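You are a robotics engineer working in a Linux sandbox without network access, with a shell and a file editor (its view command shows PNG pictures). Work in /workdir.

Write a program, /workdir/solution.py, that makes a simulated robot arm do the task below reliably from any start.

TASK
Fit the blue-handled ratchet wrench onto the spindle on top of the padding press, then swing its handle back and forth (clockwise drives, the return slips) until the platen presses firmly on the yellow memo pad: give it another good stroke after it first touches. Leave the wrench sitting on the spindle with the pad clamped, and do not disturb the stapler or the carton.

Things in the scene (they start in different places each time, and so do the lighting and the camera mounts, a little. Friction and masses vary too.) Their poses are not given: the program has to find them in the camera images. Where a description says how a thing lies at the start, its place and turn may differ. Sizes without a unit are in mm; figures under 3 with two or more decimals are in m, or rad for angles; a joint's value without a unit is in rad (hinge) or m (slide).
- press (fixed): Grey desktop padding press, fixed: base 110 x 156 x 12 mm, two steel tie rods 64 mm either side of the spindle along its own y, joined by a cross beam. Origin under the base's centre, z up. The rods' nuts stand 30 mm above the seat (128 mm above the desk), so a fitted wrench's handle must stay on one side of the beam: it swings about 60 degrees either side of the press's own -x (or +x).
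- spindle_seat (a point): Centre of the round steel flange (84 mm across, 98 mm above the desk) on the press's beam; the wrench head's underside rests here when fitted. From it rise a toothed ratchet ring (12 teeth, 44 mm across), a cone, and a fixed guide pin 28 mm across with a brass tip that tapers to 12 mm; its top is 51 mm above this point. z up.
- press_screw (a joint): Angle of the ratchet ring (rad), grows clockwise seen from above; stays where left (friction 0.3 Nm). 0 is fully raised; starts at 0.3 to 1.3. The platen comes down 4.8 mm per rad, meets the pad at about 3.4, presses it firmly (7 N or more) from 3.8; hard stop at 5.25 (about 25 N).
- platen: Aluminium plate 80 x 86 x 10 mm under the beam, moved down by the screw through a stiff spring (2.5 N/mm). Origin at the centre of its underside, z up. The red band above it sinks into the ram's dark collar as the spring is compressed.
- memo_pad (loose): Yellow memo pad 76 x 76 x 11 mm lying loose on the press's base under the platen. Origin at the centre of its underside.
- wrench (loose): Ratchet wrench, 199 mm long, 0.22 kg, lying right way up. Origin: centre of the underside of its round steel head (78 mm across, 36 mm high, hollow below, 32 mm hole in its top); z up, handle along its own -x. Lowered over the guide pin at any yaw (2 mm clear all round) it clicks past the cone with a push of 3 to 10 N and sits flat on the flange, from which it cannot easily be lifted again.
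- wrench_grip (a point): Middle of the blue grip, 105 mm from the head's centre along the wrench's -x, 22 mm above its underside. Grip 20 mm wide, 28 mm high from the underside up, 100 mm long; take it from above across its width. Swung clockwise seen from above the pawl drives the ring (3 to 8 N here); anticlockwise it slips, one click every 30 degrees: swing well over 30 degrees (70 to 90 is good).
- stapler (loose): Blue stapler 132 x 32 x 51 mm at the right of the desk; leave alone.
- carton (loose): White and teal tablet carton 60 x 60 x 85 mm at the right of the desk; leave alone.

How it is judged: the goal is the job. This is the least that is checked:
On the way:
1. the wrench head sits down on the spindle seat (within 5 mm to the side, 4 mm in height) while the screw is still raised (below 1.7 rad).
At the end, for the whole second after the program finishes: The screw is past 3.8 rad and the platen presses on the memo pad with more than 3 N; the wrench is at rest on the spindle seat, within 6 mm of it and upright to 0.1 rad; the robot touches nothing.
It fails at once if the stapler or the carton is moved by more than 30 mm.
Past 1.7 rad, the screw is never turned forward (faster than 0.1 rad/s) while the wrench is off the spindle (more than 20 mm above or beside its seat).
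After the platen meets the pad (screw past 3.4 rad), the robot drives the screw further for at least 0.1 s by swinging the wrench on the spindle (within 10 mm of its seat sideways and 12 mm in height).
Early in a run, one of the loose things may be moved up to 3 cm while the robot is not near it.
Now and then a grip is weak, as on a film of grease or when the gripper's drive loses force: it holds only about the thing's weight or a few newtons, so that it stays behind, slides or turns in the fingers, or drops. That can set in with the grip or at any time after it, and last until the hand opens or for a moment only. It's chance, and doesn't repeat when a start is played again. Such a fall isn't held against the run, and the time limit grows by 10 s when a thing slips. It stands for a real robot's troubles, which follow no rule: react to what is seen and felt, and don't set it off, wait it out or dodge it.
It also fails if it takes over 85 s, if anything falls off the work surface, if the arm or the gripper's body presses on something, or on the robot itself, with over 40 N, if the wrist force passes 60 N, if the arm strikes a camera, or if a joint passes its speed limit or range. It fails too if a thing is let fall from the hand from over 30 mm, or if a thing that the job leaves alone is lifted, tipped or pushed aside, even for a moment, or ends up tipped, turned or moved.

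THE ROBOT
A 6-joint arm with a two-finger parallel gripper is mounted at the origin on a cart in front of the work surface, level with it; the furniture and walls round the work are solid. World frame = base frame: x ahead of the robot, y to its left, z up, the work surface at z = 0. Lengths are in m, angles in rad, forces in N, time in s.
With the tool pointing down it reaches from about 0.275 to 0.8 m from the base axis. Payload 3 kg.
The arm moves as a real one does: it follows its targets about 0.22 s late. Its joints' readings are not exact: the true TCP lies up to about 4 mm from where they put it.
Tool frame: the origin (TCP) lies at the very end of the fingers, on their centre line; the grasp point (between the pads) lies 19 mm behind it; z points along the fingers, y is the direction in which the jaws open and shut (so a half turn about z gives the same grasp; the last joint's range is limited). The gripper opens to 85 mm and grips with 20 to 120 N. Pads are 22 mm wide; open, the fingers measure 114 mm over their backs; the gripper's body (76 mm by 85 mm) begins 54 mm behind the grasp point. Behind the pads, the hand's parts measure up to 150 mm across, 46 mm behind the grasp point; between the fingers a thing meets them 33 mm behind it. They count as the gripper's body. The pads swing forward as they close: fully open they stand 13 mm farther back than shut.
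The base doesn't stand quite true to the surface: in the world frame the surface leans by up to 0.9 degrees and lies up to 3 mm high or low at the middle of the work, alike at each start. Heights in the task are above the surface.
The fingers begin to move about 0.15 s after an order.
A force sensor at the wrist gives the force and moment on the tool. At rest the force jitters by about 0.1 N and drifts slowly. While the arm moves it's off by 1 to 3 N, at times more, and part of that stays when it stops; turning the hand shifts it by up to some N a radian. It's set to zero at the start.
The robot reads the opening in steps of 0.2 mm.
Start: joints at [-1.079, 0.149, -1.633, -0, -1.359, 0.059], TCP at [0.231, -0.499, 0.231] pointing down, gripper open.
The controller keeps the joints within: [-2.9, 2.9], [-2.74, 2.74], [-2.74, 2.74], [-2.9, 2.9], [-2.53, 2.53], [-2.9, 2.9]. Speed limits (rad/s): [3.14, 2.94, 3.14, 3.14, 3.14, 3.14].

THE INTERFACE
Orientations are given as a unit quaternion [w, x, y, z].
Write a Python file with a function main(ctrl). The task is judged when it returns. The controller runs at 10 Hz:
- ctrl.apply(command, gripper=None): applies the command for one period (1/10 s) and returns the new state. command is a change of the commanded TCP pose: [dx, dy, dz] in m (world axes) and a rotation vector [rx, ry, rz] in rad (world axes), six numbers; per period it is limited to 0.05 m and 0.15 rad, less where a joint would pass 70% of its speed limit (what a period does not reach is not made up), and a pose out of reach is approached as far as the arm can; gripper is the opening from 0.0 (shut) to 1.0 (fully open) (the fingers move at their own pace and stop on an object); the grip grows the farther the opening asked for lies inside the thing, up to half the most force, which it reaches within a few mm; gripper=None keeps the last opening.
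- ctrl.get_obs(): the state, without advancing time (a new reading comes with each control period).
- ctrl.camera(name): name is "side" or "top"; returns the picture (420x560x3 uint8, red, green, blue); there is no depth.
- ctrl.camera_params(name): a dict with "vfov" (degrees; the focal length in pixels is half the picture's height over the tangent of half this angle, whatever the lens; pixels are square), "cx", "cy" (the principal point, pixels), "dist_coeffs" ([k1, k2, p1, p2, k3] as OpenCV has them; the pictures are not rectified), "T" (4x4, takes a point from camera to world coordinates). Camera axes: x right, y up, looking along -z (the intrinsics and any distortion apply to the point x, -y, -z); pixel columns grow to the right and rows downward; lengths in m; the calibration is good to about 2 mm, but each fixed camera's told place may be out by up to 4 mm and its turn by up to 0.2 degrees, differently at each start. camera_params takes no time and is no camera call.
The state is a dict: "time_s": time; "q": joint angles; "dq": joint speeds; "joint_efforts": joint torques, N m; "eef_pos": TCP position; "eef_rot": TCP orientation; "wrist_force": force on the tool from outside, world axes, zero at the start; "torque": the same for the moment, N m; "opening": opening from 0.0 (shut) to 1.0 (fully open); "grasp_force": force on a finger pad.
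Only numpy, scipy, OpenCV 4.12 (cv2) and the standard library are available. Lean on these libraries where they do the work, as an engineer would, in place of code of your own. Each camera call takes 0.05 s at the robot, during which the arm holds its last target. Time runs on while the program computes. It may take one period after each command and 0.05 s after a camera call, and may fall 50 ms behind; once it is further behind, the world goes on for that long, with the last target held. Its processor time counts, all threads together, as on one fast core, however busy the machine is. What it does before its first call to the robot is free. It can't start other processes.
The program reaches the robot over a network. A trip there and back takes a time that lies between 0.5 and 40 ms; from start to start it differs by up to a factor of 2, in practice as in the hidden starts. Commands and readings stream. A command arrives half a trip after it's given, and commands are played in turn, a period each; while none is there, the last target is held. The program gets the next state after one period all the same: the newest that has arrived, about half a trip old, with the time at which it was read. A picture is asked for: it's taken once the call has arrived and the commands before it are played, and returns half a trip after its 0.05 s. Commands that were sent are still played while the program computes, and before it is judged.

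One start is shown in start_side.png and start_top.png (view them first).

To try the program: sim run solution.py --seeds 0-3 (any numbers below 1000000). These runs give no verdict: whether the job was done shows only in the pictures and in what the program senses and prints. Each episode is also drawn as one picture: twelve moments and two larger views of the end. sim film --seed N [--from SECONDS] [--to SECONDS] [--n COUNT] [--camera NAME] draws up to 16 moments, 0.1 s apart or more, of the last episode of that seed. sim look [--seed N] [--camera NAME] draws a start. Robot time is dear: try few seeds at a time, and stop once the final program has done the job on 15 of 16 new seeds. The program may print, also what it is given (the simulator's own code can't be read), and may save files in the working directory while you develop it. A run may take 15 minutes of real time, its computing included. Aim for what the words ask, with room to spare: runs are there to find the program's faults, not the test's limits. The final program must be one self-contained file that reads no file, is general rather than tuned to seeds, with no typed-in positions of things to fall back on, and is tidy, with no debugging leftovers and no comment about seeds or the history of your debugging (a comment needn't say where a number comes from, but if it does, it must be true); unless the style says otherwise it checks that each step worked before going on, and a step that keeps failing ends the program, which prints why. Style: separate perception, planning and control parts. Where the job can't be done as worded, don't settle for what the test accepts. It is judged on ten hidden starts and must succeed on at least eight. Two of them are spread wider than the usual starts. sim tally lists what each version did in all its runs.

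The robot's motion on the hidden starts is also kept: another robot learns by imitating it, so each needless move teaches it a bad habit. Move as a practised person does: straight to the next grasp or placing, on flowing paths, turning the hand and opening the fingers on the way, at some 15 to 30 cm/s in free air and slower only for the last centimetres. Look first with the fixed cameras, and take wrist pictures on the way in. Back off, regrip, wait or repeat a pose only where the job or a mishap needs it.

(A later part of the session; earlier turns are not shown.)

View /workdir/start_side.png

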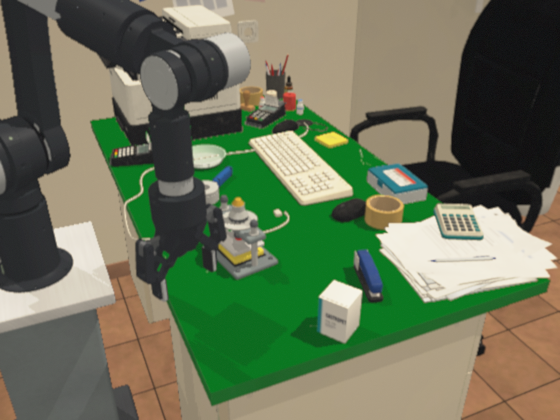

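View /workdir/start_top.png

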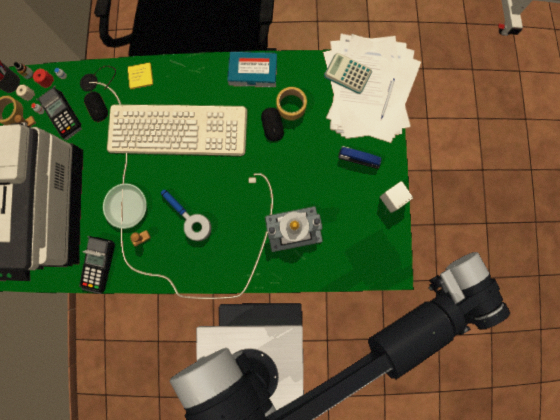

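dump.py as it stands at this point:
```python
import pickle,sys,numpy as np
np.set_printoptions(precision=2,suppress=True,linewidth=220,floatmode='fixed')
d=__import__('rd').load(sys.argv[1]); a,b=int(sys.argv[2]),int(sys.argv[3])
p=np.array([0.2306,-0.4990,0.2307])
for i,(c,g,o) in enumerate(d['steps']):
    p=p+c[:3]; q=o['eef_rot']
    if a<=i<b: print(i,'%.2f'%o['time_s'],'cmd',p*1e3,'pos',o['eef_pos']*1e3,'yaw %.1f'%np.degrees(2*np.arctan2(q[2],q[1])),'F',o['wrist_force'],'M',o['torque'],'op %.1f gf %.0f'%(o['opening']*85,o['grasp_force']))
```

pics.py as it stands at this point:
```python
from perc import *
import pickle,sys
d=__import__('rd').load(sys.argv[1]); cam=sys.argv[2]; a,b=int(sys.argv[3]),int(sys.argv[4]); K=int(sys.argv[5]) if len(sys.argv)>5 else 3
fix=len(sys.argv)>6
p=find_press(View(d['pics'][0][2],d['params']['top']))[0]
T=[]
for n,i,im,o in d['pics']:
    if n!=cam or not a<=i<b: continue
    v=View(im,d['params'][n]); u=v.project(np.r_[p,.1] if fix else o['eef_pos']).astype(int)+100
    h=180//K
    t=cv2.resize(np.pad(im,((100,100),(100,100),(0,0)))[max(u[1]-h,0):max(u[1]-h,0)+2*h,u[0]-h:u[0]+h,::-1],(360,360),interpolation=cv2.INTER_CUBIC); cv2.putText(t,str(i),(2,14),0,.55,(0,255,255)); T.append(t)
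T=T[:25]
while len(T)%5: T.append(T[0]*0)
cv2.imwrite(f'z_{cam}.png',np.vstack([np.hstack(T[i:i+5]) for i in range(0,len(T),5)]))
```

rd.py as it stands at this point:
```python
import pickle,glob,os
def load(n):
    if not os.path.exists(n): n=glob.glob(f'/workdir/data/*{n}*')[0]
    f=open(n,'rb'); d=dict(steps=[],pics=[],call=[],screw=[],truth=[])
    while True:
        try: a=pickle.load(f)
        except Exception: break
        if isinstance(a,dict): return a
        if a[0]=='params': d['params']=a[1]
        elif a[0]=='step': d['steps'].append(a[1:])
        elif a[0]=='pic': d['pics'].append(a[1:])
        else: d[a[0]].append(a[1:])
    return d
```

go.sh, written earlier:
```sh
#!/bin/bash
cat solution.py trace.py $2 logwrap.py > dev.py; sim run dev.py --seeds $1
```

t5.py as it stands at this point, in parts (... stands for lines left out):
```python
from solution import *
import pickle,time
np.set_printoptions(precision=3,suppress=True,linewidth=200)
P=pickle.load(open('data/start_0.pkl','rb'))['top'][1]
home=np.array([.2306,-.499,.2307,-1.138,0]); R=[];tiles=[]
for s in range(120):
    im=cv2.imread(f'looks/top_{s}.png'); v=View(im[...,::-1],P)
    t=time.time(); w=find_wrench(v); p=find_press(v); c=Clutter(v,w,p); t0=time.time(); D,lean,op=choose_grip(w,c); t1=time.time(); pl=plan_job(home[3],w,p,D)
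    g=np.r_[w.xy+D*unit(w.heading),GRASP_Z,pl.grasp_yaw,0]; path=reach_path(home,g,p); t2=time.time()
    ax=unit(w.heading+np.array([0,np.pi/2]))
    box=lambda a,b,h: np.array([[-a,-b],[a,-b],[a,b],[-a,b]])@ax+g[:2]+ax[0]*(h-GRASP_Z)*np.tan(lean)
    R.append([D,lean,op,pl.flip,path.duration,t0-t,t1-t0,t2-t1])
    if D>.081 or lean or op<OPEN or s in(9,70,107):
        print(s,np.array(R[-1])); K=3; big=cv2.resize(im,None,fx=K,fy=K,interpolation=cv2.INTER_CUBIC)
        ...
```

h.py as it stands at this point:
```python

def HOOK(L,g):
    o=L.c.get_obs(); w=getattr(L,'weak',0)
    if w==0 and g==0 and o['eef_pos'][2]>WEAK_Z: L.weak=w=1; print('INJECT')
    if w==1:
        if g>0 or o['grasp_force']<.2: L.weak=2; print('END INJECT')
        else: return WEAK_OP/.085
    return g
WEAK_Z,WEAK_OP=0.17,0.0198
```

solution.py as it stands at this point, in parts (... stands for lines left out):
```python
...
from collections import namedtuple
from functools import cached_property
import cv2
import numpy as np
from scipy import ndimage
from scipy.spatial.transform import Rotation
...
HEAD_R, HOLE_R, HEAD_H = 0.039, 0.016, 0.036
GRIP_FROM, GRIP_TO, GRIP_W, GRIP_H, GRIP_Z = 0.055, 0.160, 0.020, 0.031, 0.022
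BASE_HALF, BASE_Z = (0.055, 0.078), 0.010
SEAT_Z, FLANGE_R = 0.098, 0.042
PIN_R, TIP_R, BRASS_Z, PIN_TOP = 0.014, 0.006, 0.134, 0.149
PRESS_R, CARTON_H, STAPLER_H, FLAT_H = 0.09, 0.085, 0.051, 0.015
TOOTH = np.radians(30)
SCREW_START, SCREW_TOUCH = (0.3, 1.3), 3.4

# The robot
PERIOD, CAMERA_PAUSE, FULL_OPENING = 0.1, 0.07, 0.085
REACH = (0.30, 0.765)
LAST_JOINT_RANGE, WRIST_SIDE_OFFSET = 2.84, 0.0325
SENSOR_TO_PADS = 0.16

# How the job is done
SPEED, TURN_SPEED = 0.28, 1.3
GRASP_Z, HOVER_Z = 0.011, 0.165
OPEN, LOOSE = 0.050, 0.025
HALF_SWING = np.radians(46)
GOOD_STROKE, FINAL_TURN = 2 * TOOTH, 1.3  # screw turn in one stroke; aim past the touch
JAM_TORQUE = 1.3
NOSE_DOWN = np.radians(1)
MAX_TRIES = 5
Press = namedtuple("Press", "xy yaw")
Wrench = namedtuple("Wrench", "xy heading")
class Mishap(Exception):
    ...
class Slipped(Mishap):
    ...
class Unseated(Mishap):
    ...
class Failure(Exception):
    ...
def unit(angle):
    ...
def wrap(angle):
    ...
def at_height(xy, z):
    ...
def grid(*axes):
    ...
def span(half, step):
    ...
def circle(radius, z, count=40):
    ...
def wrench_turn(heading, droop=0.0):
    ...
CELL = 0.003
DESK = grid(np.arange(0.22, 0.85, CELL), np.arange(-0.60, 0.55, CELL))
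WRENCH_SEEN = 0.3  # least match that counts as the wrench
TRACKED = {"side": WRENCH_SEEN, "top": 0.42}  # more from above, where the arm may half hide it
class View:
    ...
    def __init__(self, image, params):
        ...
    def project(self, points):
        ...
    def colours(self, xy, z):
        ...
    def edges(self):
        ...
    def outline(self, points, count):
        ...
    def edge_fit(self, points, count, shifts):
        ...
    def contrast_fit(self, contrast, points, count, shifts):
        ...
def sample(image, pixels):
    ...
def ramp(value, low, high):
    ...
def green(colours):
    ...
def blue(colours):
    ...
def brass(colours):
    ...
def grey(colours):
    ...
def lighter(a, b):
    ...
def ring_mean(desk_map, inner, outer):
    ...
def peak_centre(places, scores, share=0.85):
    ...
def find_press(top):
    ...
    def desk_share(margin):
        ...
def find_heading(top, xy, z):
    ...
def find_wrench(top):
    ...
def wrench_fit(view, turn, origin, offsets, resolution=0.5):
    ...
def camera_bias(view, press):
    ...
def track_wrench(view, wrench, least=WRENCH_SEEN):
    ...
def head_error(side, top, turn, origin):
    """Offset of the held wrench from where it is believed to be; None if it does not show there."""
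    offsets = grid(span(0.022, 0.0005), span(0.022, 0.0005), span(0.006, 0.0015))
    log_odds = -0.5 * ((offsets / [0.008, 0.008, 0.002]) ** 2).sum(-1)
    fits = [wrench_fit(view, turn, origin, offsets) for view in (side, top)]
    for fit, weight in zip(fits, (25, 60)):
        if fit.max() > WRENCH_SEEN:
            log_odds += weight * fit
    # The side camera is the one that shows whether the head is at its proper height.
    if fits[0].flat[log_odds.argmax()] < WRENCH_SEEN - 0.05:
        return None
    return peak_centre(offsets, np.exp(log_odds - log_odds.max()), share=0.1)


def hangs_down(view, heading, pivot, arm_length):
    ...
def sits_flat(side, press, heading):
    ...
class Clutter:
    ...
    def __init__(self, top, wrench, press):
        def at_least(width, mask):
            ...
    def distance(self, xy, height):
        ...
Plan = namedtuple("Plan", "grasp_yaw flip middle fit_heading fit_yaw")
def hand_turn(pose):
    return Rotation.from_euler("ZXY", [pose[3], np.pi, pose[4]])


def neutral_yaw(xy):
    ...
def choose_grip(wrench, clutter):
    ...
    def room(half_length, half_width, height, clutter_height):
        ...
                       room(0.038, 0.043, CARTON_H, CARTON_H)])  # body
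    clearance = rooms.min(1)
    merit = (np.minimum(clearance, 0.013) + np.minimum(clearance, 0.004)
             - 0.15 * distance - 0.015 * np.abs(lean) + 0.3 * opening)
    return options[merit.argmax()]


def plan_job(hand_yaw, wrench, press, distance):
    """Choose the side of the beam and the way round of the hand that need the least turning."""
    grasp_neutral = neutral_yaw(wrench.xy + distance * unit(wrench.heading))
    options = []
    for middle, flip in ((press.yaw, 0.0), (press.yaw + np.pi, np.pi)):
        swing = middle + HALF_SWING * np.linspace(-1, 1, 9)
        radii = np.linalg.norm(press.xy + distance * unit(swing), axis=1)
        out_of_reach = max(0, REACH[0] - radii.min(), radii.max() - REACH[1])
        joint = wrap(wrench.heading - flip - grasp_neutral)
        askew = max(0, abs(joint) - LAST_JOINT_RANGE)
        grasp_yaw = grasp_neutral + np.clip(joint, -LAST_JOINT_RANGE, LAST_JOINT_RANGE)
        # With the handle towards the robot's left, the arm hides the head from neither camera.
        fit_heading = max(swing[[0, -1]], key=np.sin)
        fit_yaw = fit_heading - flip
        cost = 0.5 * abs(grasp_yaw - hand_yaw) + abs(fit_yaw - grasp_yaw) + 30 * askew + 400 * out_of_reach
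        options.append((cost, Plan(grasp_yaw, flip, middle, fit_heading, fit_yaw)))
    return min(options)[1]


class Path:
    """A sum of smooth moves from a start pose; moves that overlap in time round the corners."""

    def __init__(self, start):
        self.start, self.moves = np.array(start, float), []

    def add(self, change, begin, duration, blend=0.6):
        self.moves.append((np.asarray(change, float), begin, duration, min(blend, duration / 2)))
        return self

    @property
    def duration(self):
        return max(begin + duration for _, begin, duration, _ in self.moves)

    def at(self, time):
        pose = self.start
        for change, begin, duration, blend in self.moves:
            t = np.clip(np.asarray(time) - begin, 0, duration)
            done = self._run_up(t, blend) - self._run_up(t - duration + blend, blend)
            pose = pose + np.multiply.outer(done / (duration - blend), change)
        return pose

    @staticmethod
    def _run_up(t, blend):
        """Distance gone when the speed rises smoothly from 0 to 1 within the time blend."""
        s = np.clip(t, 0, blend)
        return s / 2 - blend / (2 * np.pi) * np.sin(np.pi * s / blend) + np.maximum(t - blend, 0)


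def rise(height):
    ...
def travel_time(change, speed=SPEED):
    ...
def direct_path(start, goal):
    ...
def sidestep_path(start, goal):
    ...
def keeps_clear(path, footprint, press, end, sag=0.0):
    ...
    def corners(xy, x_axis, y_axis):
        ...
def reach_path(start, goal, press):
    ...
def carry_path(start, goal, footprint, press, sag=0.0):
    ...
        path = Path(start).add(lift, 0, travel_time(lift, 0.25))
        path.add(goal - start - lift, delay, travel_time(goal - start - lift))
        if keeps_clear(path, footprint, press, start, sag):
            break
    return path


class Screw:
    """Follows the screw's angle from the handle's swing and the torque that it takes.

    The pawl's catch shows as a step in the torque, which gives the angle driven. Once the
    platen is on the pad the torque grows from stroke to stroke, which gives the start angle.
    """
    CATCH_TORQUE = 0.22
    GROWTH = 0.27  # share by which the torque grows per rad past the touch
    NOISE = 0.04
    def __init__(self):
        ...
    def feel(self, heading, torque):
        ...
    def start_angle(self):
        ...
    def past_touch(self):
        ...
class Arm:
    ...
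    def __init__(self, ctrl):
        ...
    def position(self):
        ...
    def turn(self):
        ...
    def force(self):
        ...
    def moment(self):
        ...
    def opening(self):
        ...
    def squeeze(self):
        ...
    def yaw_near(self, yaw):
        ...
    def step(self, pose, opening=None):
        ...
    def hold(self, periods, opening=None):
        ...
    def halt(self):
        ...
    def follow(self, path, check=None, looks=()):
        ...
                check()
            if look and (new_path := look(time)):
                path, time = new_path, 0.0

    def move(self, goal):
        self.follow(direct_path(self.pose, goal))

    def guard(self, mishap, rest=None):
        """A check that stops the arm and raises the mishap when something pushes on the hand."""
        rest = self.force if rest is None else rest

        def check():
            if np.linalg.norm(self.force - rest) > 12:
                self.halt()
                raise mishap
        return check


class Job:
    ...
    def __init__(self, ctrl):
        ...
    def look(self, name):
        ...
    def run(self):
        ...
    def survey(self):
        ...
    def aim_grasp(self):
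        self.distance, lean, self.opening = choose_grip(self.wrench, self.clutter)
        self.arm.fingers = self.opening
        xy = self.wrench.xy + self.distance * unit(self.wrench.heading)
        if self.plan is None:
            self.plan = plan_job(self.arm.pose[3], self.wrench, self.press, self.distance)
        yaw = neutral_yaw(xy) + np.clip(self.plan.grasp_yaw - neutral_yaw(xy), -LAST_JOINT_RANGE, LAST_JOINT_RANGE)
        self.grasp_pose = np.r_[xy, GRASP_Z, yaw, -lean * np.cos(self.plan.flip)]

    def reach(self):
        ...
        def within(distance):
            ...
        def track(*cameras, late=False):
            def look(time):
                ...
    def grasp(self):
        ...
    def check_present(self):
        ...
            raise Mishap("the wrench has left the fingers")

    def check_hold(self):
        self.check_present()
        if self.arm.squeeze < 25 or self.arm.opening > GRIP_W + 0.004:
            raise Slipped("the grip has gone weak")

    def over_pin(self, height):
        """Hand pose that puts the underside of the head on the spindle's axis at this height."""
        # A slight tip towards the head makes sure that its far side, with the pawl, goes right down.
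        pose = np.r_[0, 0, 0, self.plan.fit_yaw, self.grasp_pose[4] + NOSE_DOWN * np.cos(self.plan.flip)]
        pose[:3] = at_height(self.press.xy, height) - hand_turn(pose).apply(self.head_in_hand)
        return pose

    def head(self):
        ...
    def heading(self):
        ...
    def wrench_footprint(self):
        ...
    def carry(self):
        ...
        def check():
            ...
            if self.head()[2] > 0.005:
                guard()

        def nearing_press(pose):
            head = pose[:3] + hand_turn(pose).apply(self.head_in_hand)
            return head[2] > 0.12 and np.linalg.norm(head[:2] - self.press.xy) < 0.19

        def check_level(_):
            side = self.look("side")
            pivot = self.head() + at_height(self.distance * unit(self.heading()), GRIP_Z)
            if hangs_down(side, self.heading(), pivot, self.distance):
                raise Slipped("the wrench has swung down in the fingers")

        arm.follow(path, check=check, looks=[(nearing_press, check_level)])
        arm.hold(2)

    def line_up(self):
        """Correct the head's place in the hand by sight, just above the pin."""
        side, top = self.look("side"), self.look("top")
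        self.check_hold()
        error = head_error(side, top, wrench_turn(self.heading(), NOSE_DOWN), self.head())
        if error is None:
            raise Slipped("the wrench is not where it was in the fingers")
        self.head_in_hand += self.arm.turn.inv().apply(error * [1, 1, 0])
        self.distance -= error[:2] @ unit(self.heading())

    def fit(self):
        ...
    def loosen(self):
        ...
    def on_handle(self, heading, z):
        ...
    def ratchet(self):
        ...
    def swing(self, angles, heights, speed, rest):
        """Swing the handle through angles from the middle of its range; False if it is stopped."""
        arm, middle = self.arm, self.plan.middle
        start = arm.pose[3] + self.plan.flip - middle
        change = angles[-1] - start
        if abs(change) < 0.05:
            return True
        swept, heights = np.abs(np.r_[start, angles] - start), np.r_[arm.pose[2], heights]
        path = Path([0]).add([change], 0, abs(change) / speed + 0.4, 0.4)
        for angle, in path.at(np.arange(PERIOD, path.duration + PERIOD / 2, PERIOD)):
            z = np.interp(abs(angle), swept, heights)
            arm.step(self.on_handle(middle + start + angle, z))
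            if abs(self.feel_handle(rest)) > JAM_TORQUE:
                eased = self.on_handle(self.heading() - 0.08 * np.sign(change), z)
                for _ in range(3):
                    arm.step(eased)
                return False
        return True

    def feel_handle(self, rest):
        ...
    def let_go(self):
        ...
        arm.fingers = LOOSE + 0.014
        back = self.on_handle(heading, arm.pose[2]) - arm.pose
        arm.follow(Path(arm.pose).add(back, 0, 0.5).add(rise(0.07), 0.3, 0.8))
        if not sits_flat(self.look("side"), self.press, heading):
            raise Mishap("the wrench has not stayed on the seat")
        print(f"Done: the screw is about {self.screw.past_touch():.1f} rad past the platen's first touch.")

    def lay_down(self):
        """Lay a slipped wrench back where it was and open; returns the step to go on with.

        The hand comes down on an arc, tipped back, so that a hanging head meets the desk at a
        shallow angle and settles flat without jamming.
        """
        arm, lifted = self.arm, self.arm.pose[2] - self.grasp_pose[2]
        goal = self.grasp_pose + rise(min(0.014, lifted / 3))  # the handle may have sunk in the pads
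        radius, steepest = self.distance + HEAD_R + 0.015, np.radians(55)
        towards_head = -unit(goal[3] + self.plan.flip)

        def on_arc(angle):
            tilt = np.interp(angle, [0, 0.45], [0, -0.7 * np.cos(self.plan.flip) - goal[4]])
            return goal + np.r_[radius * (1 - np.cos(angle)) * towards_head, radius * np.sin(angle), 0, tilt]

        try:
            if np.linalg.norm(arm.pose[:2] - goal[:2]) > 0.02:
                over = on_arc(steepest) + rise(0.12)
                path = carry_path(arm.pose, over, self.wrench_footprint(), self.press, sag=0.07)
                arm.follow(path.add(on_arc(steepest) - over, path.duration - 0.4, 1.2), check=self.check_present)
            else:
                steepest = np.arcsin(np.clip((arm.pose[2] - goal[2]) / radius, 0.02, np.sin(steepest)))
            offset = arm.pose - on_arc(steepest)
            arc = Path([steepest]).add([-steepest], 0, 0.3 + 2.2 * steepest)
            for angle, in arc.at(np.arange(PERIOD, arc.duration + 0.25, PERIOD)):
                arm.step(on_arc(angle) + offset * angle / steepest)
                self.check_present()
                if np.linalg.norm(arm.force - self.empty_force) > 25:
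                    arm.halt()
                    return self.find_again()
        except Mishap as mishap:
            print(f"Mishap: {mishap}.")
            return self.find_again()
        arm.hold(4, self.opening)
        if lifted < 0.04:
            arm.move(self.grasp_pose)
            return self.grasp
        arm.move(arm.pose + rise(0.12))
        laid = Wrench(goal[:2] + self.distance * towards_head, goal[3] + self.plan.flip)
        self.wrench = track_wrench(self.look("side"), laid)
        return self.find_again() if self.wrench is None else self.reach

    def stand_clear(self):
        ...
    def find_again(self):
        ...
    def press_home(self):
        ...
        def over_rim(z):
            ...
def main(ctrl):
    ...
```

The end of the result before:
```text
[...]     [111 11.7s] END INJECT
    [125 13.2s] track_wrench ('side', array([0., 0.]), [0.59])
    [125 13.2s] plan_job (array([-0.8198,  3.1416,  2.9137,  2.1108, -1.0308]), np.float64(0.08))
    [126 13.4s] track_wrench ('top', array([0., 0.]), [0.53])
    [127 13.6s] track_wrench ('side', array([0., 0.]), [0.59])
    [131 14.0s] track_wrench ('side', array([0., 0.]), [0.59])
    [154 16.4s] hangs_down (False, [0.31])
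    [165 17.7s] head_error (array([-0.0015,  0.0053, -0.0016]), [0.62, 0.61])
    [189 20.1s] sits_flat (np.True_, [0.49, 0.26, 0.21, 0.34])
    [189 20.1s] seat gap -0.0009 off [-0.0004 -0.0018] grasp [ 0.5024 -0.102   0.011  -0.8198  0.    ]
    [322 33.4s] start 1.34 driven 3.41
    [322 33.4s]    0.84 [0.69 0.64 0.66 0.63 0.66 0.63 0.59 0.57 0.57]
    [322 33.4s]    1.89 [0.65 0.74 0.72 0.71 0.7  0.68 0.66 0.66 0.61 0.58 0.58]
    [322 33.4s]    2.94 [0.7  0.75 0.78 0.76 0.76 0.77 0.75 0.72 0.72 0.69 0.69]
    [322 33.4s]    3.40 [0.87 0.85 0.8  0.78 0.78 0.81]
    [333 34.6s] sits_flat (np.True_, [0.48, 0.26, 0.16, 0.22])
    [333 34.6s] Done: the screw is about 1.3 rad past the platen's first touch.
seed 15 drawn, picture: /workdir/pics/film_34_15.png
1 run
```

```bash
cd /workdir && python dump.py r27340 40 115 | cut -c1-150 | awk 'NR%2==0 || NR>58'; python pics.py r27340 side 40 170 3
```

View /workdir/z_side.png

```text
41 4.62 cmd [501.73 -42.57 173.62] pos [500.34 -87.53 132.11] yaw -47.9 F [ 0.24 -1.12 -1.05] M [-0.02  0.03 -0.01] op 18.5 gf 60
43 4.82 cmd [500.89  34.12 178.99] pos [500.61 -50.44 163.66] yaw -49.5 F [ 0.58 -0.89 -1.76] M [-0.03  0.04  0.02] op 18.5 gf 60
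45 5.09 cmd [500.23  94.77 179.02] pos [500.18  26.29 175.86] yaw -52.4 F [-0.67 -0.39 -0.16] M [ 0.04  0.03 -0.01] op 18.5 gf 60
47 5.29 cmd [499.61 151.53 179.02] pos [500.97  81.02 181.61] yaw -54.7 F [-0.23 -1.00 -0.96] M [0.04 0.01 0.00] op 19.9 gf 4
49 5.49 cmd [499.20 188.90 179.02] pos [500.66 135.72 182.10] yaw -56.9 F [-2.70 -8.57  1.75] M [-1.84  0.27 -0.41] op 19.9 gf 18
51 5.69 cmd [499.09 199.00 179.02] pos [500.00 175.85 181.96] yaw -58.2 F [ 0.19  0.39 -2.06] M [ 0.07 -0.03  0.00] op 19.9 gf 3
53 5.89 cmd [499.09 199.11 179.02] pos [499.07 192.64 180.97] yaw -58.9 F [-0.35 -2.79 -1.05] M [-0.75  0.06 -0.17] op 19.9 gf 10
55 6.24 cmd [499.09 199.11 179.80] pos [499.26 198.18 179.71] yaw -59.1 F [ 0.94 -2.00 -1.67] M [-0.43 -0.21 -0.02] op 19.9 gf 2
57 6.44 cmd [499.09 199.11 195.99] pos [499.14 198.57 180.84] yaw -59.1 F [ 1.02 -2.22 -2.24] M [-0.43 -0.26  0.01] op 19.9 gf 2
59 6.64 cmd [499.17 198.46 229.62] pos [498.26 198.36 191.65] yaw -59.1 F [ 0.65 -2.08 -3.44] M [-0.35 -0.17  0.00] op 19.9 gf 2
61 6.84 cmd [501.04 183.33 252.03] pos [499.16 198.89 223.90] yaw -59.0 F [-0.14  0.56 -1.60] M [-0.01 -0.02 -0.00] op 19.9 gf 3
63 7.04 cmd [506.31 140.54 254.72] pos [500.63 187.85 247.84] yaw -58.2 F [-1.39  0.81 -1.06] M [0.06 0.05 0.01] op 19.9 gf 3
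65 7.24 cmd [513.38  83.26 254.72] pos [506.59 152.10 259.87] yaw -56.8 F [-9.59 18.20 26.98] M [4.06 1.32 0.38] op 19.9 gf 26
67 7.44 cmd [520.52  25.33 254.72] pos [512.86  96.62 259.12] yaw -55.1 F [ 0.54  0.52 -1.38] M [ 0.16  0.11 -0.00] op 19.9 gf 6
69 7.64 cmd [527.66 -32.59 254.72] pos [520.52  38.98 258.68] yaw -53.3 F [-0.36 -1.38 -2.85] M [0.26 0.19 0.00] op 19.9 gf 6
71 7.84 cmd [534.68 -89.50 254.72] pos [528.35 -19.34 258.93] yaw -51.4 F [ 0.78 -1.76 -0.24] M [0.36 0.26 0.00] op 19.9 gf 6
73 8.04 cmd [ 539.70 -130.20  254.02] pos [535.72 -75.78 259.28] yaw -49.5 F [-0.19  0.20 -0.80] M [ 0.40  0.36 -0.00] op 19.9 gf 6
75 8.24 cmd [ 541.32 -143.35  242.13] pos [ 540.60 -117.96  258.52] yaw -48.0 F [-0.03 -0.42 -1.59] M [ 0.42  0.42 -0.02] op 19.9 gf 6
77 8.44 cmd [ 541.37 -143.73  211.20] pos [ 542.89 -136.67  249.62] yaw -47.3 F [-0.02 -0.52 -1.94] M [ 0.48  0.46 -0.01] op 19.9 gf 6
79 8.64 cmd [ 541.37 -143.73  172.17] pos [ 544.77 -141.12  226.82] yaw -47.3 F [-0.30  0.97 -0.66] M [0.49 0.45 0.01] op 19.9 gf 6
81 8.84 cmd [ 541.37 -143.73  144.07] pos [ 545.60 -142.10  190.73] yaw -47.2 F [-0.26 -0.02 -2.04] M [0.52 0.50 0.01] op 19.9 gf 6
83 9.04 cmd [ 541.37 -143.73  134.99] pos [ 545.72 -142.29  161.62] yaw -47.1 F [-0.05 -0.27 -2.39] M [0.54 0.50 0.00] op 19.9 gf 6
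85 9.24 cmd [ 541.28 -143.64  134.63] pos [ 544.14 -142.70  144.39] yaw -47.0 F [-0.22 -0.26 -1.92] M [0.52 0.49 0.01] op 19.9 gf 6
87 9.44 cmd [ 539.23 -141.44  132.46] pos [ 542.11 -143.56  137.63] yaw -47.0 F [-0.06  0.03 -2.15] M [ 0.52  0.46 -0.01] op 19.9 gf 6
89 9.64 cmd [ 533.66 -135.47  125.87] pos [ 539.07 -143.83  133.78] yaw -47.2 F [-0.64  0.08 -1.43] M [0.51 0.44 0.01] op 19.9 gf 6
91 9.84 cmd [ 526.79 -128.11  116.10] pos [ 533.31 -139.73  126.43] yaw -47.3 F [ 0.43  0.18 -1.72] M [ 0.52  0.45 -0.01] op 19.9 gf 6
93 10.04 cmd [ 520.59 -121.47  105.20] pos [ 527.56 -130.62  117.68] yaw -47.1 F [ 0.65  0.31 -1.55] M [0.53 0.45 0.01] op 19.9 gf 6
95 10.24 cmd [ 515.21 -115.70   93.40] pos [ 522.09 -122.93  108.25] yaw -47.0 F [-0.51 -0.31 -0.87] M [0.51 0.46 0.01] op 19.9 gf 6
97 10.44 cmd [ 510.71 -110.88   80.83] pos [ 516.40 -116.95   95.91] yaw -46.9 F [-0.30  0.02 -1.33] M [0.52 0.47 0.00] op 19.9 gf 6
98 10.54 cmd [ 508.81 -108.85   74.30] pos [ 514.32 -114.47   90.05] yaw -46.6 F [-0.34  0.56  0.66] M [0.32 0.25 0.02] op 19.9 gf 3
99 10.64 cmd [ 507.14 -107.06   67.64] pos [ 508.42 -111.39   80.35] yaw -45.9 F [-0.79  1.56 -1.76] M [0.43 0.35 0.02] op 19.9 gf 2
100 10.74 cmd [ 505.72 -105.54   60.85] pos [ 505.26 -107.97   72.63] yaw -45.8 F [-0.89 -0.20 -0.91] M [ 0.32  0.36 -0.05] op 19.9 gf 2
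101 10.84 cmd [ 504.55 -104.28   53.96] pos [ 505.85 -105.49   67.14] yaw -45.8 F [0.44 0.57 0.65] M [0.35 0.24 0.04] op 19.9 gf 2
102 10.94 cmd [ 503.62 -103.30   47.00] pos [ 504.31 -105.04   60.98] yaw -46.0 F [-0.46  0.25 -0.76] M [0.30 0.22 0.01] op 19.9 gf 2
103 11.04 cmd [ 502.96 -102.59   40.07] pos [ 502.88 -104.35   54.22] yaw -46.2 F [-0.27  1.13 -1.23] M [0.25 0.17 0.01] op 19.9 gf 2
104 11.14 cmd [ 502.58 -102.18   33.92] pos [ 501.76 -103.48   47.30] yaw -46.3 F [-0.75  0.90 -0.23] M [ 0.20  0.14 -0.00] op 19.9 gf 2
105 11.24 cmd [ 502.43 -102.01   29.26] pos [ 501.03 -102.46   40.48] yaw -46.4 F [0.02 1.16 0.37] M [ 0.14  0.10 -0.00] op 19.9 gf 2
106 11.34 cmd [ 502.38 -101.97   26.41] pos [ 500.68 -101.50   34.24] yaw -46.4 F [-0.26 -0.10 -0.22] M [ 0.10  0.08 -0.02] op 19.9 gf 2
107 11.44 cmd [ 502.38 -101.96   25.18] pos [ 500.53 -100.69   29.07] yaw -46.4 F [ 0.23 -0.77 -0.88] M [ 0.04  0.05 -0.02] op 19.9 gf 2
108 11.54 cmd [ 502.38 -101.96   24.96] pos [ 500.48 -100.10   25.45] yaw -46.4 F [ 0.02  0.69 -0.62] M [ 0.01  0.01 -0.02] op 19.9 gf 2
109 11.64 cmd [ 502.38 -101.96   24.96] pos [500.42 -99.76  23.80] yaw -46.5 F [-1.29  0.06  4.51] M [ 0.00  0.20 -0.02] op 19.9 gf 3
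110 11.74 cmd [ 502.38 -101.96   24.96] pos [ 501.20 -100.25   24.18] yaw -46.6 F [-0.27 -0.00 -0.56] M [ 0.01 -0.01 -0.01] op 19.9 gf 2
111 11.84 cmd [ 502.38 -101.96   24.96] pos [ 501.80 -101.13   24.81] yaw -46.8 F [-0.07  0.26 -0.62] M [ 0.01 -0.00  0.01] op 19.9 gf 2
112 11.94 cmd [ 502.38 -101.96   24.96] pos [ 502.08 -101.71   25.22] yaw -46.8 F [-0.27 -0.14  0.19] M [-0.01 -0.00 -0.00] op 22.2 gf 0
113 12.04 cmd [ 502.38 -101.96   24.96] pos [ 502.36 -102.11   25.52] yaw -46.9 F [-0.42  0.06  0.44] M [ 0.01 -0.01  0.00] op 36.7 gf 0
114 12.14 cmd [ 502.38 -101.96   24.96] pos [ 502.43 -102.26   25.60] yaw -46.9 F [-0.32 -0.09  0.35] M [ 0.00 -0.03 -0.00] op 49.6 gf 0
```

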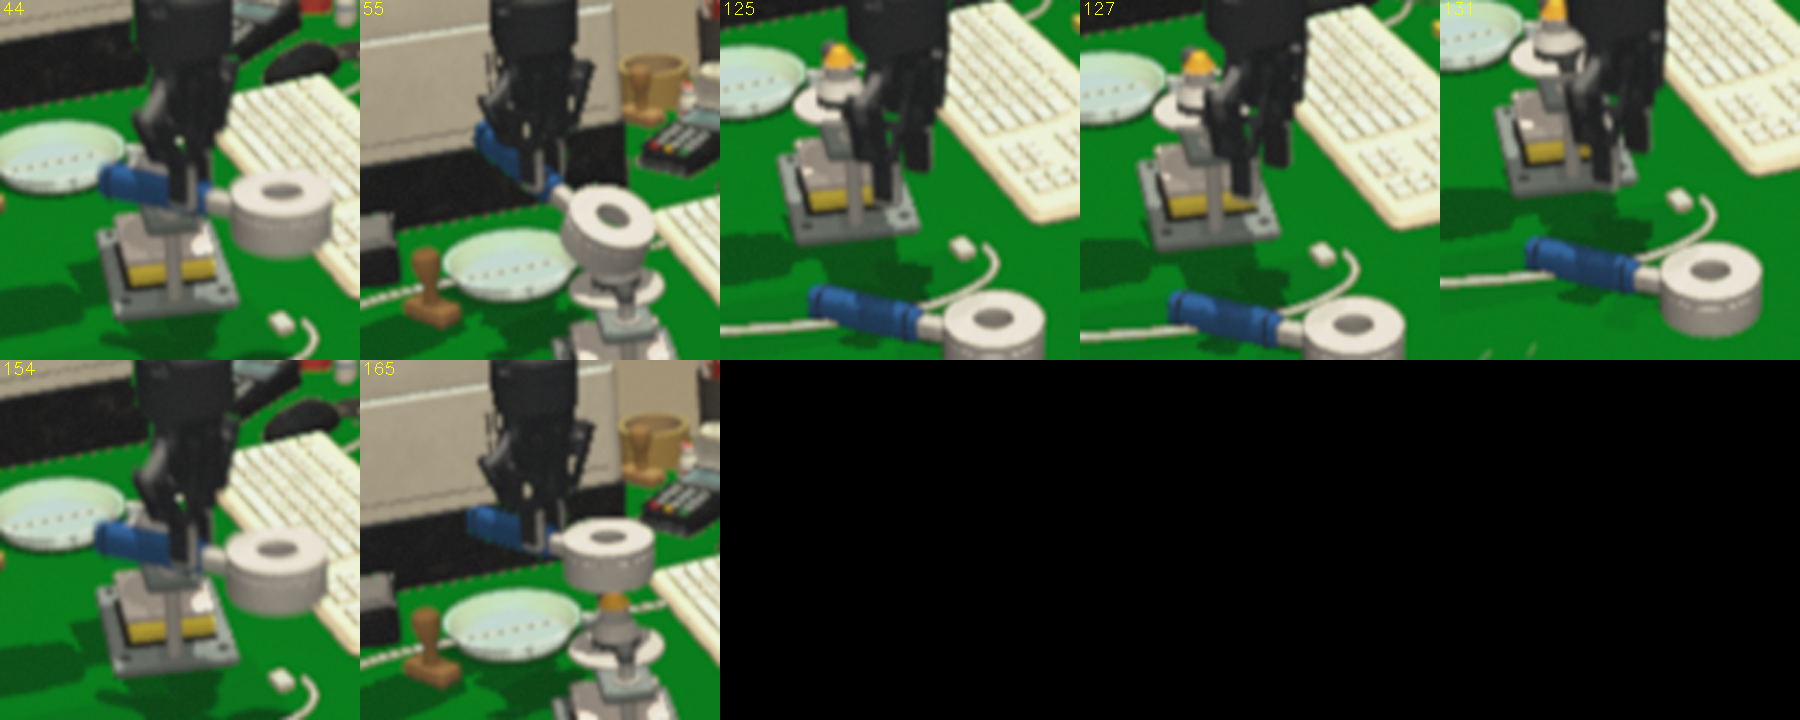

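```bash
cd /workdir && cat > kin.py <<'E'
import glob,numpy as np,rd
from scipy.spatial.transform import Rotation as R
from scipy.optimize import least_squares
np.set_printoptions(precision=4,suppress=True,linewidth=200)
Q=[];P=[];Z=[]
for f in glob.glob('data/r27*')+glob.glob('data/r266*'):
    for c,g,o in rd.load(f)['steps'][::3]: Q.append(o['q']);P.append(o['eef_pos']);Z.append(R.from_quat(np.roll(o['eef_rot'],-1)).apply([0,0,1]))
Q,P,Z=map(np.array,(Q,P,Z)); print(Q.min(0),Q.max(0))
q1,q2,q3,q4=Q.T[:4]
er=np.c_[np.cos(q1),np.sin(q1),0*q1]; et=np.c_[-np.sin(q1),np.cos(q1),0*q1]
for s2 in(1,-1):
 for s3 in(1,-1):
  a=s2*q2; b=a+s3*q3; ez=np.array([0,0,1.])+0*er
  d=lambda t: er*np.sin(t)[:,None]+ez*np.cos(t)[:,None]; n=lambda t: d(t+np.pi/2)
  c4,s4=np.cos(q4)[:,None],np.sin(q4)[:,None]
  B=np.stack([ez,er,et,d(a),n(a),d(b),n(b),Z,et*c4,n(b)*s4],-1).reshape(-1,10)
  x,res,*_=np.linalg.lstsq(B,P.ravel(),rcond=None); print(s2,s3,x,np.abs(B@x-P.ravel()).max())
E
python kin.py
```

```text
[-1.0791 -0.2843 -2.3818 -1.0591 -1.6068 -1.6324] [ 0.4686  0.8815 -0.8967  0.9075 -0.6127  2.4284]
1 1 [ 0.1929  0.1539  0.0412  0.2923  0.6689  0.3458  0.0653  0.2683 -0.0735 -0.0226] 0.16854139876697752
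1 -1 [ 0.283  -0.      0.0181  0.3768 -0.      0.5043 -0.      0.3186 -0.0504  0.0504] 8.881784197001252e-16
-1 1 [ 0.5773  1.0052  0.0294 -0.3184 -0.1789  0.2627  0.3153  0.2939 -0.0617 -0.0207] 0.12203225538993874
-1 -1 [ 0.6891  0.9351  0.0392 -0.0383 -0.6883  0.2765  0.1232  0.2728 -0.0714  0.0375] 0.12920915900611896
```

```bash
cd /workdir && cat > e1.py <<'E'
exec(open('ed.py').read())
rep("REACH = (0.30, 0.765)\n","SHOULDER_Z, HAND_LENGTH, WRIST_REACH = 0.283, 0.319, (0.33, 0.80)\n")
rep("""    return Rotation.from_euler("ZXY", [pose[3], np.pi, pose[4]])
""",'''    return Rotation.from_euler("ZXY", np.insert(pose[..., 3:], 1, np.pi, -1))


def beyond_reach(poses):
    """How far the wrist joint leaves the shell round the shoulder in which it moves with ease."""
    wrists = poses[:, :3] - hand_turn(poses).apply([0, 0, HAND_LENGTH])
    stretch = np.linalg.norm(wrists - [0, 0, SHOULDER_Z], axis=1)
    return max(0, WRIST_REACH[0] - stretch.min(), stretch.max() - WRIST_REACH[1])
''')
rep("def plan_job(hand_yaw, wrench, press, distance):","def plan_job(hand_yaw, wrench, press, distance, lean):")
rep("""        radii = np.linalg.norm(press.xy + distance * unit(swing), axis=1)
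        out_of_reach = max(0, REACH[0] - radii.min(), radii.max() - REACH[1])
""","")
rep("""        fit_yaw = fit_heading - flip
        cost = 0.5 * abs(grasp_yaw - hand_yaw) + abs(fit_yaw - grasp_yaw) + 30 * askew + 400 * out_of_reach
""","""        fit_yaw = fit_heading - flip
        hover = np.r_[press.xy + distance * unit(fit_heading), HOVER_Z + GRASP_Z, fit_yaw, -lean * np.cos(flip)]
        swinging = np.c_[at_height(press.xy + distance * unit(swing), SEAT_Z), swing - flip, np.zeros_like(swing)]
        cost = (0.5 * abs(grasp_yaw - hand_yaw) + abs(fit_yaw - grasp_yaw) + 30 * askew
                + 400 * beyond_reach(np.vstack([hover, swinging])))
""")
rep("self.press, self.distance)\n","self.press, self.distance, lean)\n")
rep('''    @staticmethod
    def _run_up''','''    def poses(self):
        """The poses to command, a period apart."""
        return self.at(np.arange(PERIOD, self.duration + PERIOD, PERIOD))

    @staticmethod
    def _run_up''')
rep('''class Screw:''','''def lay_down_poses(start, goal, flip, distance, footprint, press):
    """Poses, a period apart, that lay down a wrench whose head may hang from the fingers.

    The hand comes down on an arc, tipped back as far as the arm can reach, so that the head
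    meets the desk at a shallow angle and settles flat without jamming.
    """
    hang, steepest = distance + HEAD_R + 0.015, np.radians(55)
    far = np.linalg.norm(start[:2] - goal[:2]) > 0.02
    if not far:
        steepest = np.arcsin(np.clip((start[2] - goal[2]) / hang, 0, np.sin(steepest)))
    angles = Path([steepest]).add([-steepest], 0, 0.1 + 2.4 * steepest).poses()[:, 0]
    for tip_back in (0.7, 0.55, 0.4, 0.2, 0) if steepest > 0.3 else (0,):
        arc = goal + np.c_[np.outer(hang * (np.cos(angles) - 1), unit(goal[3] + flip)), hang * np.sin(angles),
                           np.zeros_like(angles), -np.cos(flip) * tip_back * ramp(angles, 0, 0.45)]
        if far:
            over = np.r_[arc[0, :2], PIN_TOP + hang + 0.025, arc[0, 3:]]
            path = carry_path(start, over, footprint, press, sag=hang)
            path.add(arc[0] - over, path.duration - 0.4, travel_time(arc[0] - over, 0.2))
        else:
            path = Path(start).add(arc[0] - start, 0, 0.1 + 1.3 * steepest)
        poses = np.vstack([path.poses(), arc])
        if beyond_reach(poses) <= beyond_reach(start[None]):
            break
    return poses


class Screw:''')
between("    def lay_down(self):","        arm.hold(4, self.opening)",'''    def lay_down(self):
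        """Lay a slipped wrench back where it was and open; returns the step to go on with."""
        arm, lifted = self.arm, self.arm.pose[2] - self.grasp_pose[2]
        goal = self.grasp_pose + rise(min(0.014, lifted / 3))  # the handle may have sunk in the pads
        poses = lay_down_poses(arm.pose, goal, self.plan.flip, self.distance, self.wrench_footprint(), self.press)
        guard = arm.guard(Mishap("the wrench does not settle on the desk"), self.empty_force, limit=25)
        try:
            for pose in [*poses, goal, goal]:
                arm.step(pose)
                self.check_present()
                if lifted > 0.04 and pose[2] < PIN_TOP:
                    guard()
        except Mishap as mishap:
            print(f"Mishap: {mishap}.")
            return self.find_again()
''')
rep("""        laid = Wrench(goal[:2] + self.distance * towards_head, goal[3] + self.plan.flip)
        self.wrench = track_wrench(self.look("side"), laid)
""","""        heading = goal[3] + self.plan.flip
        self.wrench = track_wrench(self.look("side"), Wrench(goal[:2] - self.distance * unit(heading), heading))
""")
rep("def guard(self, mishap, rest=None):","def guard(self, mishap, rest=None, limit=12):")
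rep("self.force - rest) > 12:","self.force - rest) > limit:")
rep("for angle, in path.at(np.arange(PERIOD, path.duration + PERIOD / 2, PERIOD)):","for angle, in path.at(np.arange(PERIOD, path.duration + PERIOD / 2, PERIOD)):")
save()
E
python e1.py; sed -i 's/pl=plan_job(home\[3\],w,p,D)/pl=plan_job(home[3],w,p,D,lean)/' t5.py; python t5.py; cat > t17.py <<'E'
from solution import *
import pickle,time,v2
np.set_printoptions(precision=3,suppress=True,linewidth=200)
P=pickle.load(open('data/start_0.pkl','rb'))['top'][1]
home=np.array([.2306,-.499,.2307,-1.138,0]); R=[]
for s in range(120):
    v=View(cv2.imread(f'looks/top_{s}.png')[...,::-1],P)
    w=find_wrench(v); p=find_press(v); c=Clutter(v,w,p); D,lean,op=choose_grip(w,c); pl=plan_job(home[3],w,p,D,lean)
    if pl.flip!=v2.plan_job(home[3],w,p,D).flip: print('differs',s,p)
    g=np.r_[w.xy+D*unit(w.heading),GRASP_Z,pl.grasp_yaw,-lean*np.cos(pl.flip)]
    hov=np.r_[p.xy+D*unit(pl.fit_heading),.179,pl.fit_yaw,g[4]]
    fp=grid((np.array([-HEAD_R,0,.08,.16])-D)*np.cos(pl.flip),[-HEAD_R,HEAD_R]).reshape(-1,2)
    row=[]
    for st in (hov,g+rise(.15),g+rise(.07),g+rise(.02),g+rise(.003)):
        t=time.time(); ps=lay_down_poses(st,g+rise(min(.014,(st[2]-g[2])/3)),pl.flip,D,fp,p); t=time.time()-t
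        d=np.diff(np.vstack([st,ps]),axis=0); row.append([len(ps),np.abs(ps[:,4]-g[4]).max(),beyond_reach(ps),np.linalg.norm(d[:,:3],axis=1).max(),np.linalg.norm(d[:,3:],axis=1).max(),t,np.abs(ps[-1,:2]-g[:2]).max()])
    R.append(row)
R=np.array(R); print(R.min(0),R.mean(0),R.max(0),sep='\n'); print(np.unique(R[:,0,1].round(2),return_counts=True))
E
python t17.py
```

```text
9 [0.08  0.    0.042 0.    3.646 0.063 0.002 0.004]
10 [0.09  0.349 0.05  3.142 2.816 0.055 0.002 0.002]
49 [0.12  0.175 0.05  0.    2.942 0.06  0.002 0.002]
63 [ 0.08  -0.349  0.05   3.142  3.975  0.056  0.002  0.002]
70 [ 0.08  -0.175  0.05   0.     2.453  0.069  0.003  0.002]
107 [ 0.08  -0.175  0.05   0.     2.35   0.059  0.002  0.002]
[ 0.08  -0.349  0.042  0.     2.291  0.051  0.002  0.002]
[ 0.08  -0.001  0.05   1.545  3.297  0.061  0.002  0.002]
[0.12  0.349 0.05  3.142 4.176 0.076 0.003 0.004]
differs 10 Press(xy=array([0.625, 0.135]), yaw=np.float64(-0.14691396161608236))
[[53.     0.     0.     0.024  0.015  0.001  0.   ]
 [36.     0.     0.     0.008  0.     0.     0.   ]
 [15.     0.     0.     0.01   0.     0.     0.   ]
 [ 5.     0.     0.     0.007  0.     0.     0.   ]
 [ 4.     0.     0.     0.002  0.     0.     0.   ]]
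[[60.875  0.677  0.     0.028  0.111  0.002  0.   ]
 [38.975  0.683  0.     0.008  0.091  0.     0.   ]
 [18.958  0.651  0.     0.01   0.192  0.     0.   ]
 [ 6.983  0.     0.     0.007  0.     0.     0.   ]
 [ 4.     0.     0.     0.002  0.     0.     0.   ]]
[[72.     0.7    0.005  0.03   0.178  0.006  0.   ]
 [39.     0.7    0.014  0.01   0.105  0.001  0.   ]
 [19.     0.668  0.001  0.013  0.197  0.001  0.   ]
 [ 7.     0.     0.     0.008  0.     0.     0.   ]
 [ 4.     0.     0.     0.002  0.     0.     0.   ]]
(array([0.  , 0.4 , 0.55, 0.7 ]), array([  2,   1,   7, 110]))
```

```bash
cd /workdir && sed -i 's/if steepest > 0.3 else (0,)/if steepest > 0.6 else (0,)/' solution.py && (cat weak.py stop.py; echo "WEAK_Z,WEAK_OP=0.17,0.0198") > h.py; ./go.sh 15 h.py | cut -c1-170;  (cat weak.py; echo "WEAK_Z,WEAK_OP=0.14,0.0198") > h.py; ./go.sh 11 h.py | cut -c1-170
```

```text
seed 15: ran (17.07 s, 0.05 s of it while the program computed)
  peaks (forces smoothed over 0.04 s; joint_speed as a share of its limit): {'wrist_N': 17.72, 'joint_speed': 0.48}
  printed:
    log /workdir/data/r27508_25284.pkl
    [0 0.1s] find_press Press(xy=array([0.5401, 0.1307]), yaw=np.float64(-0.2279372863199354))
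    [0 0.1s] find_wrench (Wrench(xy=array([ 0.557 , -0.1605]), heading=np.float64(2.3218376484098697)), [0.81])
    [0 0.2s] plan_job (array([-0.8198,  3.1416,  2.9137,  2.1108, -1.0308]), np.float64(0.08))
    [12 1.5s] track_wrench ('top', array([0., 0.]), [0.82])
    [18 2.1s] track_wrench ('side', array([0., 0.]), [0.61])
    [21 2.5s] track_wrench ('side', array([0., 0.]), [0.61])
    [44 4.9s] hangs_down (np.False_, [0.2, 0.19, 0.17, 0.12, 0.16])
    [45 5.0s] INJECT
    [55 6.1s] head_error (None, [0.15, 0.46])
    [55 6.1s] Mishap: the wrench is not where it was in the fingers.
    [117 12.3s] END INJECT
    [131 13.8s] track_wrench ('side', array([0., 0.]), [0.61])
    [131 13.8s] plan_job (array([-0.8198,  3.1416,  2.9137,  2.1108, -1.0308]), np.float64(0.08))
    [132 14.0s] track_wrench ('top', array([0., 0.]), [0.6])
    [133 14.2s] track_wrench ('side', array([0., 0.]), [0.61])
    [137 14.6s] track_wrench ('side', array([0., 0.]), [0.61])
    [148 15.7s] Stopped: dev stop.
seed 15 drawn, picture: /workdir/pics/film_35_15.png
1 run
seed 11: ran (32.56 s, 0.06 s of it while the program computed)
  peaks (forces smoothed over 0.04 s; joint_speed as a share of its limit): {'wrist_N': 32.44, 'joint_speed': 0.37}
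  printed:
    log /workdir/data/r27531_21205.pkl
    [0 0.1s] find_press Press(xy=array([0.4917, 0.1423]), yaw=np.float64(-0.23320110430425509))
    [0 0.1s] find_wrench (Wrench(xy=array([ 0.4901, -0.114 ]), heading=np.float64(-0.23308003264025765)), [0.82])
    [0 0.2s] plan_job (array([-0.2331,  0.    , -0.2332,  0.5697,  0.5697]), np.float64(0.08))
    [13 1.6s] track_wrench ('top', array([0., 0.]), [0.82])
    [18 2.2s] track_wrench ('side', array([0., 0.]), [0.57])
    [22 2.7s] track_wrench ('side', array([0., 0.]), [0.57])
    [45 5.1s] hangs_down (np.False_, [0.3, 0.28, 0.13, 0.06, 0.07])
    [45 5.1s] INJECT
    [58 6.6s] head_error (array([-0.0007,  0.0002, -0.0006]), [0.35, 0.42])
    [84 9.2s] END INJECT
    [88 9.7s] sits_flat (np.False_, [0.18, 0.17, 0.28, 0.48])
    [88 9.7s] Mishap: the wrench has not clicked home.
    [97 10.7s] sits_flat (np.False_, [0.19, 0.24, 0.35, 0.48])
    [163 17.4s] sits_flat (np.True_, [0.26, 0.18, 0.19, 0.29])
    [163 17.4s] seat gap -0.0008 off [-0.0004 -0.0001] grasp [ 0.5679 -0.1325  0.011  -0.2331 -0.    ]
    [290 30.1s] start 0.54 driven 4.13
    [290 30.1s]    0.98 [0.61 0.59 0.56 0.54 0.54 0.53 0.52 0.51 0.48 0.48 0.48]
    [290 30.1s]    2.03 [0.62 0.59 0.58 0.55 0.54 0.54 0.51 0.51 0.5  0.46 0.45]
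    [290 30.1s]    3.08 [0.64 0.61 0.58 0.55 0.55 0.55 0.53 0.52 0.54 0.52 0.53]
    [290 30.1s]    4.13 [0.7  0.68 0.65 0.67 0.65 0.68 0.66 0.66 0.63 0.67 0.64]
    [301 31.2s] sits_flat (np.True_, [0.42, 0.26, 0.07, 0.06])
    [301 31.2s] Done: the screw is about 1.3 rad past the platen's first touch.
seed 11 drawn, picture: /workdir/pics/film_36_11.png
1 run
```

```bash
cd /workdir && cat > e1.py <<'E'
exec(open('ed.py').read())
rep('''"""Offset of the held wrench from where it is believed to be; None if it does not show there."""''','''"""Offset of the held wrench from where it is believed to be, and the side view's match there."""''')
rep("""    # The side camera is the one that shows whether the head is at its proper height.
    if fits[0].flat[log_odds.argmax()] < WRENCH_SEEN - 0.05:
        return None
    return peak_centre(offsets, np.exp(log_odds - log_odds.max()), share=0.1)
""","""    return peak_centre(offsets, np.exp(log_odds - log_odds.max()), share=0.1), fits[0].flat[log_odds.argmax()]
""")
rep("""        def check_level(_):
            side = self.look("side")
            pivot = self.head() + at_height(self.distance * unit(self.heading()), GRIP_Z)
            if hangs_down(side, self.heading(), pivot, self.distance):
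                raise Slipped("the wrench has swung down in the fingers")

        arm.follow(path, check=check, looks=[(nearing_press, check_level)])
""","""        arm.follow(path, check, [(nearing_press, lambda _: self.check_level(self.look("side")))])
""")
rep("""    def over_pin(self""","""    def check_level(self, side):
        pivot = self.head() + at_height(self.distance * unit(self.heading()), GRIP_Z)
        if hangs_down(side, self.heading(), pivot, self.distance):
            raise Slipped("the wrench has swung down in the fingers")

    def over_pin(self""")
rep("""        error = head_error(side, top, wrench_turn(self.heading(), NOSE_DOWN), self.head())
        if error is None:
            raise Slipped("the wrench is not where it was in the fingers")
""","""        error, match = head_error(side, top, wrench_turn(self.heading(), NOSE_DOWN), self.head())
        if match < WRENCH_SEEN:
            self.check_level(side)
        if match < WRENCH_SEEN / 2:
            raise Slipped("the wrench is not where it was in the fingers")
""")
save()
E
python e1.py; python - <<'E'
from solution import *
from rd import load
import glob
for n in sorted(glob.glob('data/r27*')+glob.glob('data/r26[6-9]*')):
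    d=load(n); P=d['params']; press=find_press(View(d['pics'][0][2],P['top'])); b=camera_bias(View(d['pics'][1][2],P['side']),press)
    for nm,k,a in d['call']:
        if nm!='head_error': continue
        s,t=[View([p for p in d['pics'] if p[1]==k and p[0]==c][0][2],P[c]) for c in('side','top')]; s.bias=b
        e,m=head_error(s,t,*a); h=a[0].as_euler('ZYX')[0]-np.pi
        print(n[5:11],k,(e*1e3).round(1),round(float(m),2),hangs_down(s,h,a[1]+at_height(.08*unit(h),GRIP_Z),.08))
E
sim run solution.py --seeds 1000-1003
```

```text
r26617 69 [ 1.4 -0.4  0.2] 0.63 False
r26652 68 [ 7.8 -7.4  0.4] 0.56 False
r26653 61 [ 2.6 -1.4 -1.5] 0.5 False
r26690 70 [ 7.6  1.9 -1.6] 0.57 False
r26849 58 [-0.7  0.2 -0.6] 0.3 False
r26954 63 [-12.4   4.5  -0.1] -0.01 False
r26998 131 [-0.8 -0.9  1.5] 0.63 False
r27040 188 [ 4.9 -1.3  0.5] 0.42 False
r27142 141 [ 4.3 -1.7  0.7] 0.43 False
r27340 55 [-6.3 -5.5 -0.1] 0.13 True
r27340 165 [-1.5  5.3 -1.6] 0.61 False
r27508 55 [-6.3 -5.5 -0.1] 0.13 True
r27531 58 [-0.7  0.2 -0.6] 0.3 False
seed 1000: ran (26.4 s, 0.08 s of it while the program computed)
  peaks (forces smoothed over 0.04 s; joint_speed as a share of its limit): {'wrist_N': 18.89, 'joint_speed': 0.49}
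  printed:
    Done: the screw is about 1.2 rad past the platen's first touch.
seed 1001: ran (24.82 s, 0.08 s of it while the program computed)
  peaks (forces smoothed over 0.04 s; joint_speed as a share of its limit): {'wrist_N': 19.16, 'joint_speed': 0.37}
  printed:
    Done: the screw is about 1.3 rad past the platen's first touch.
seed 1002: ran (27.25 s, 0.09 s of it while the program computed)
  peaks (forces smoothed over 0.04 s; joint_speed as a share of its limit): {'wrist_N': 18.11, 'joint_speed': 0.57}
  printed:
    Mishap: the grip has gone weak.
    Done: the screw is about 1.3 rad past the platen's first touch.
seed 1003: ran (23.45 s, 0.08 s of it while the program computed)
  peaks (forces smoothed over 0.04 s; joint_speed as a share of its limit): {'wrist_N': 16.8, 'joint_speed': 0.37}
  printed:
    Done: the screw is about 1.2 rad past the platen's first touch.
seed 1000 drawn, picture: /workdir/pics/film_40_1000.png
seed 1001 drawn, picture: /workdir/pics/film_40_1001.png
seed 1002 drawn, picture: /workdir/pics/film_40_1002.png
seed 1003 drawn, picture: /workdir/pics/film_40_1003.png
4 run
```

View /workdir/pics/film_40_1002.png

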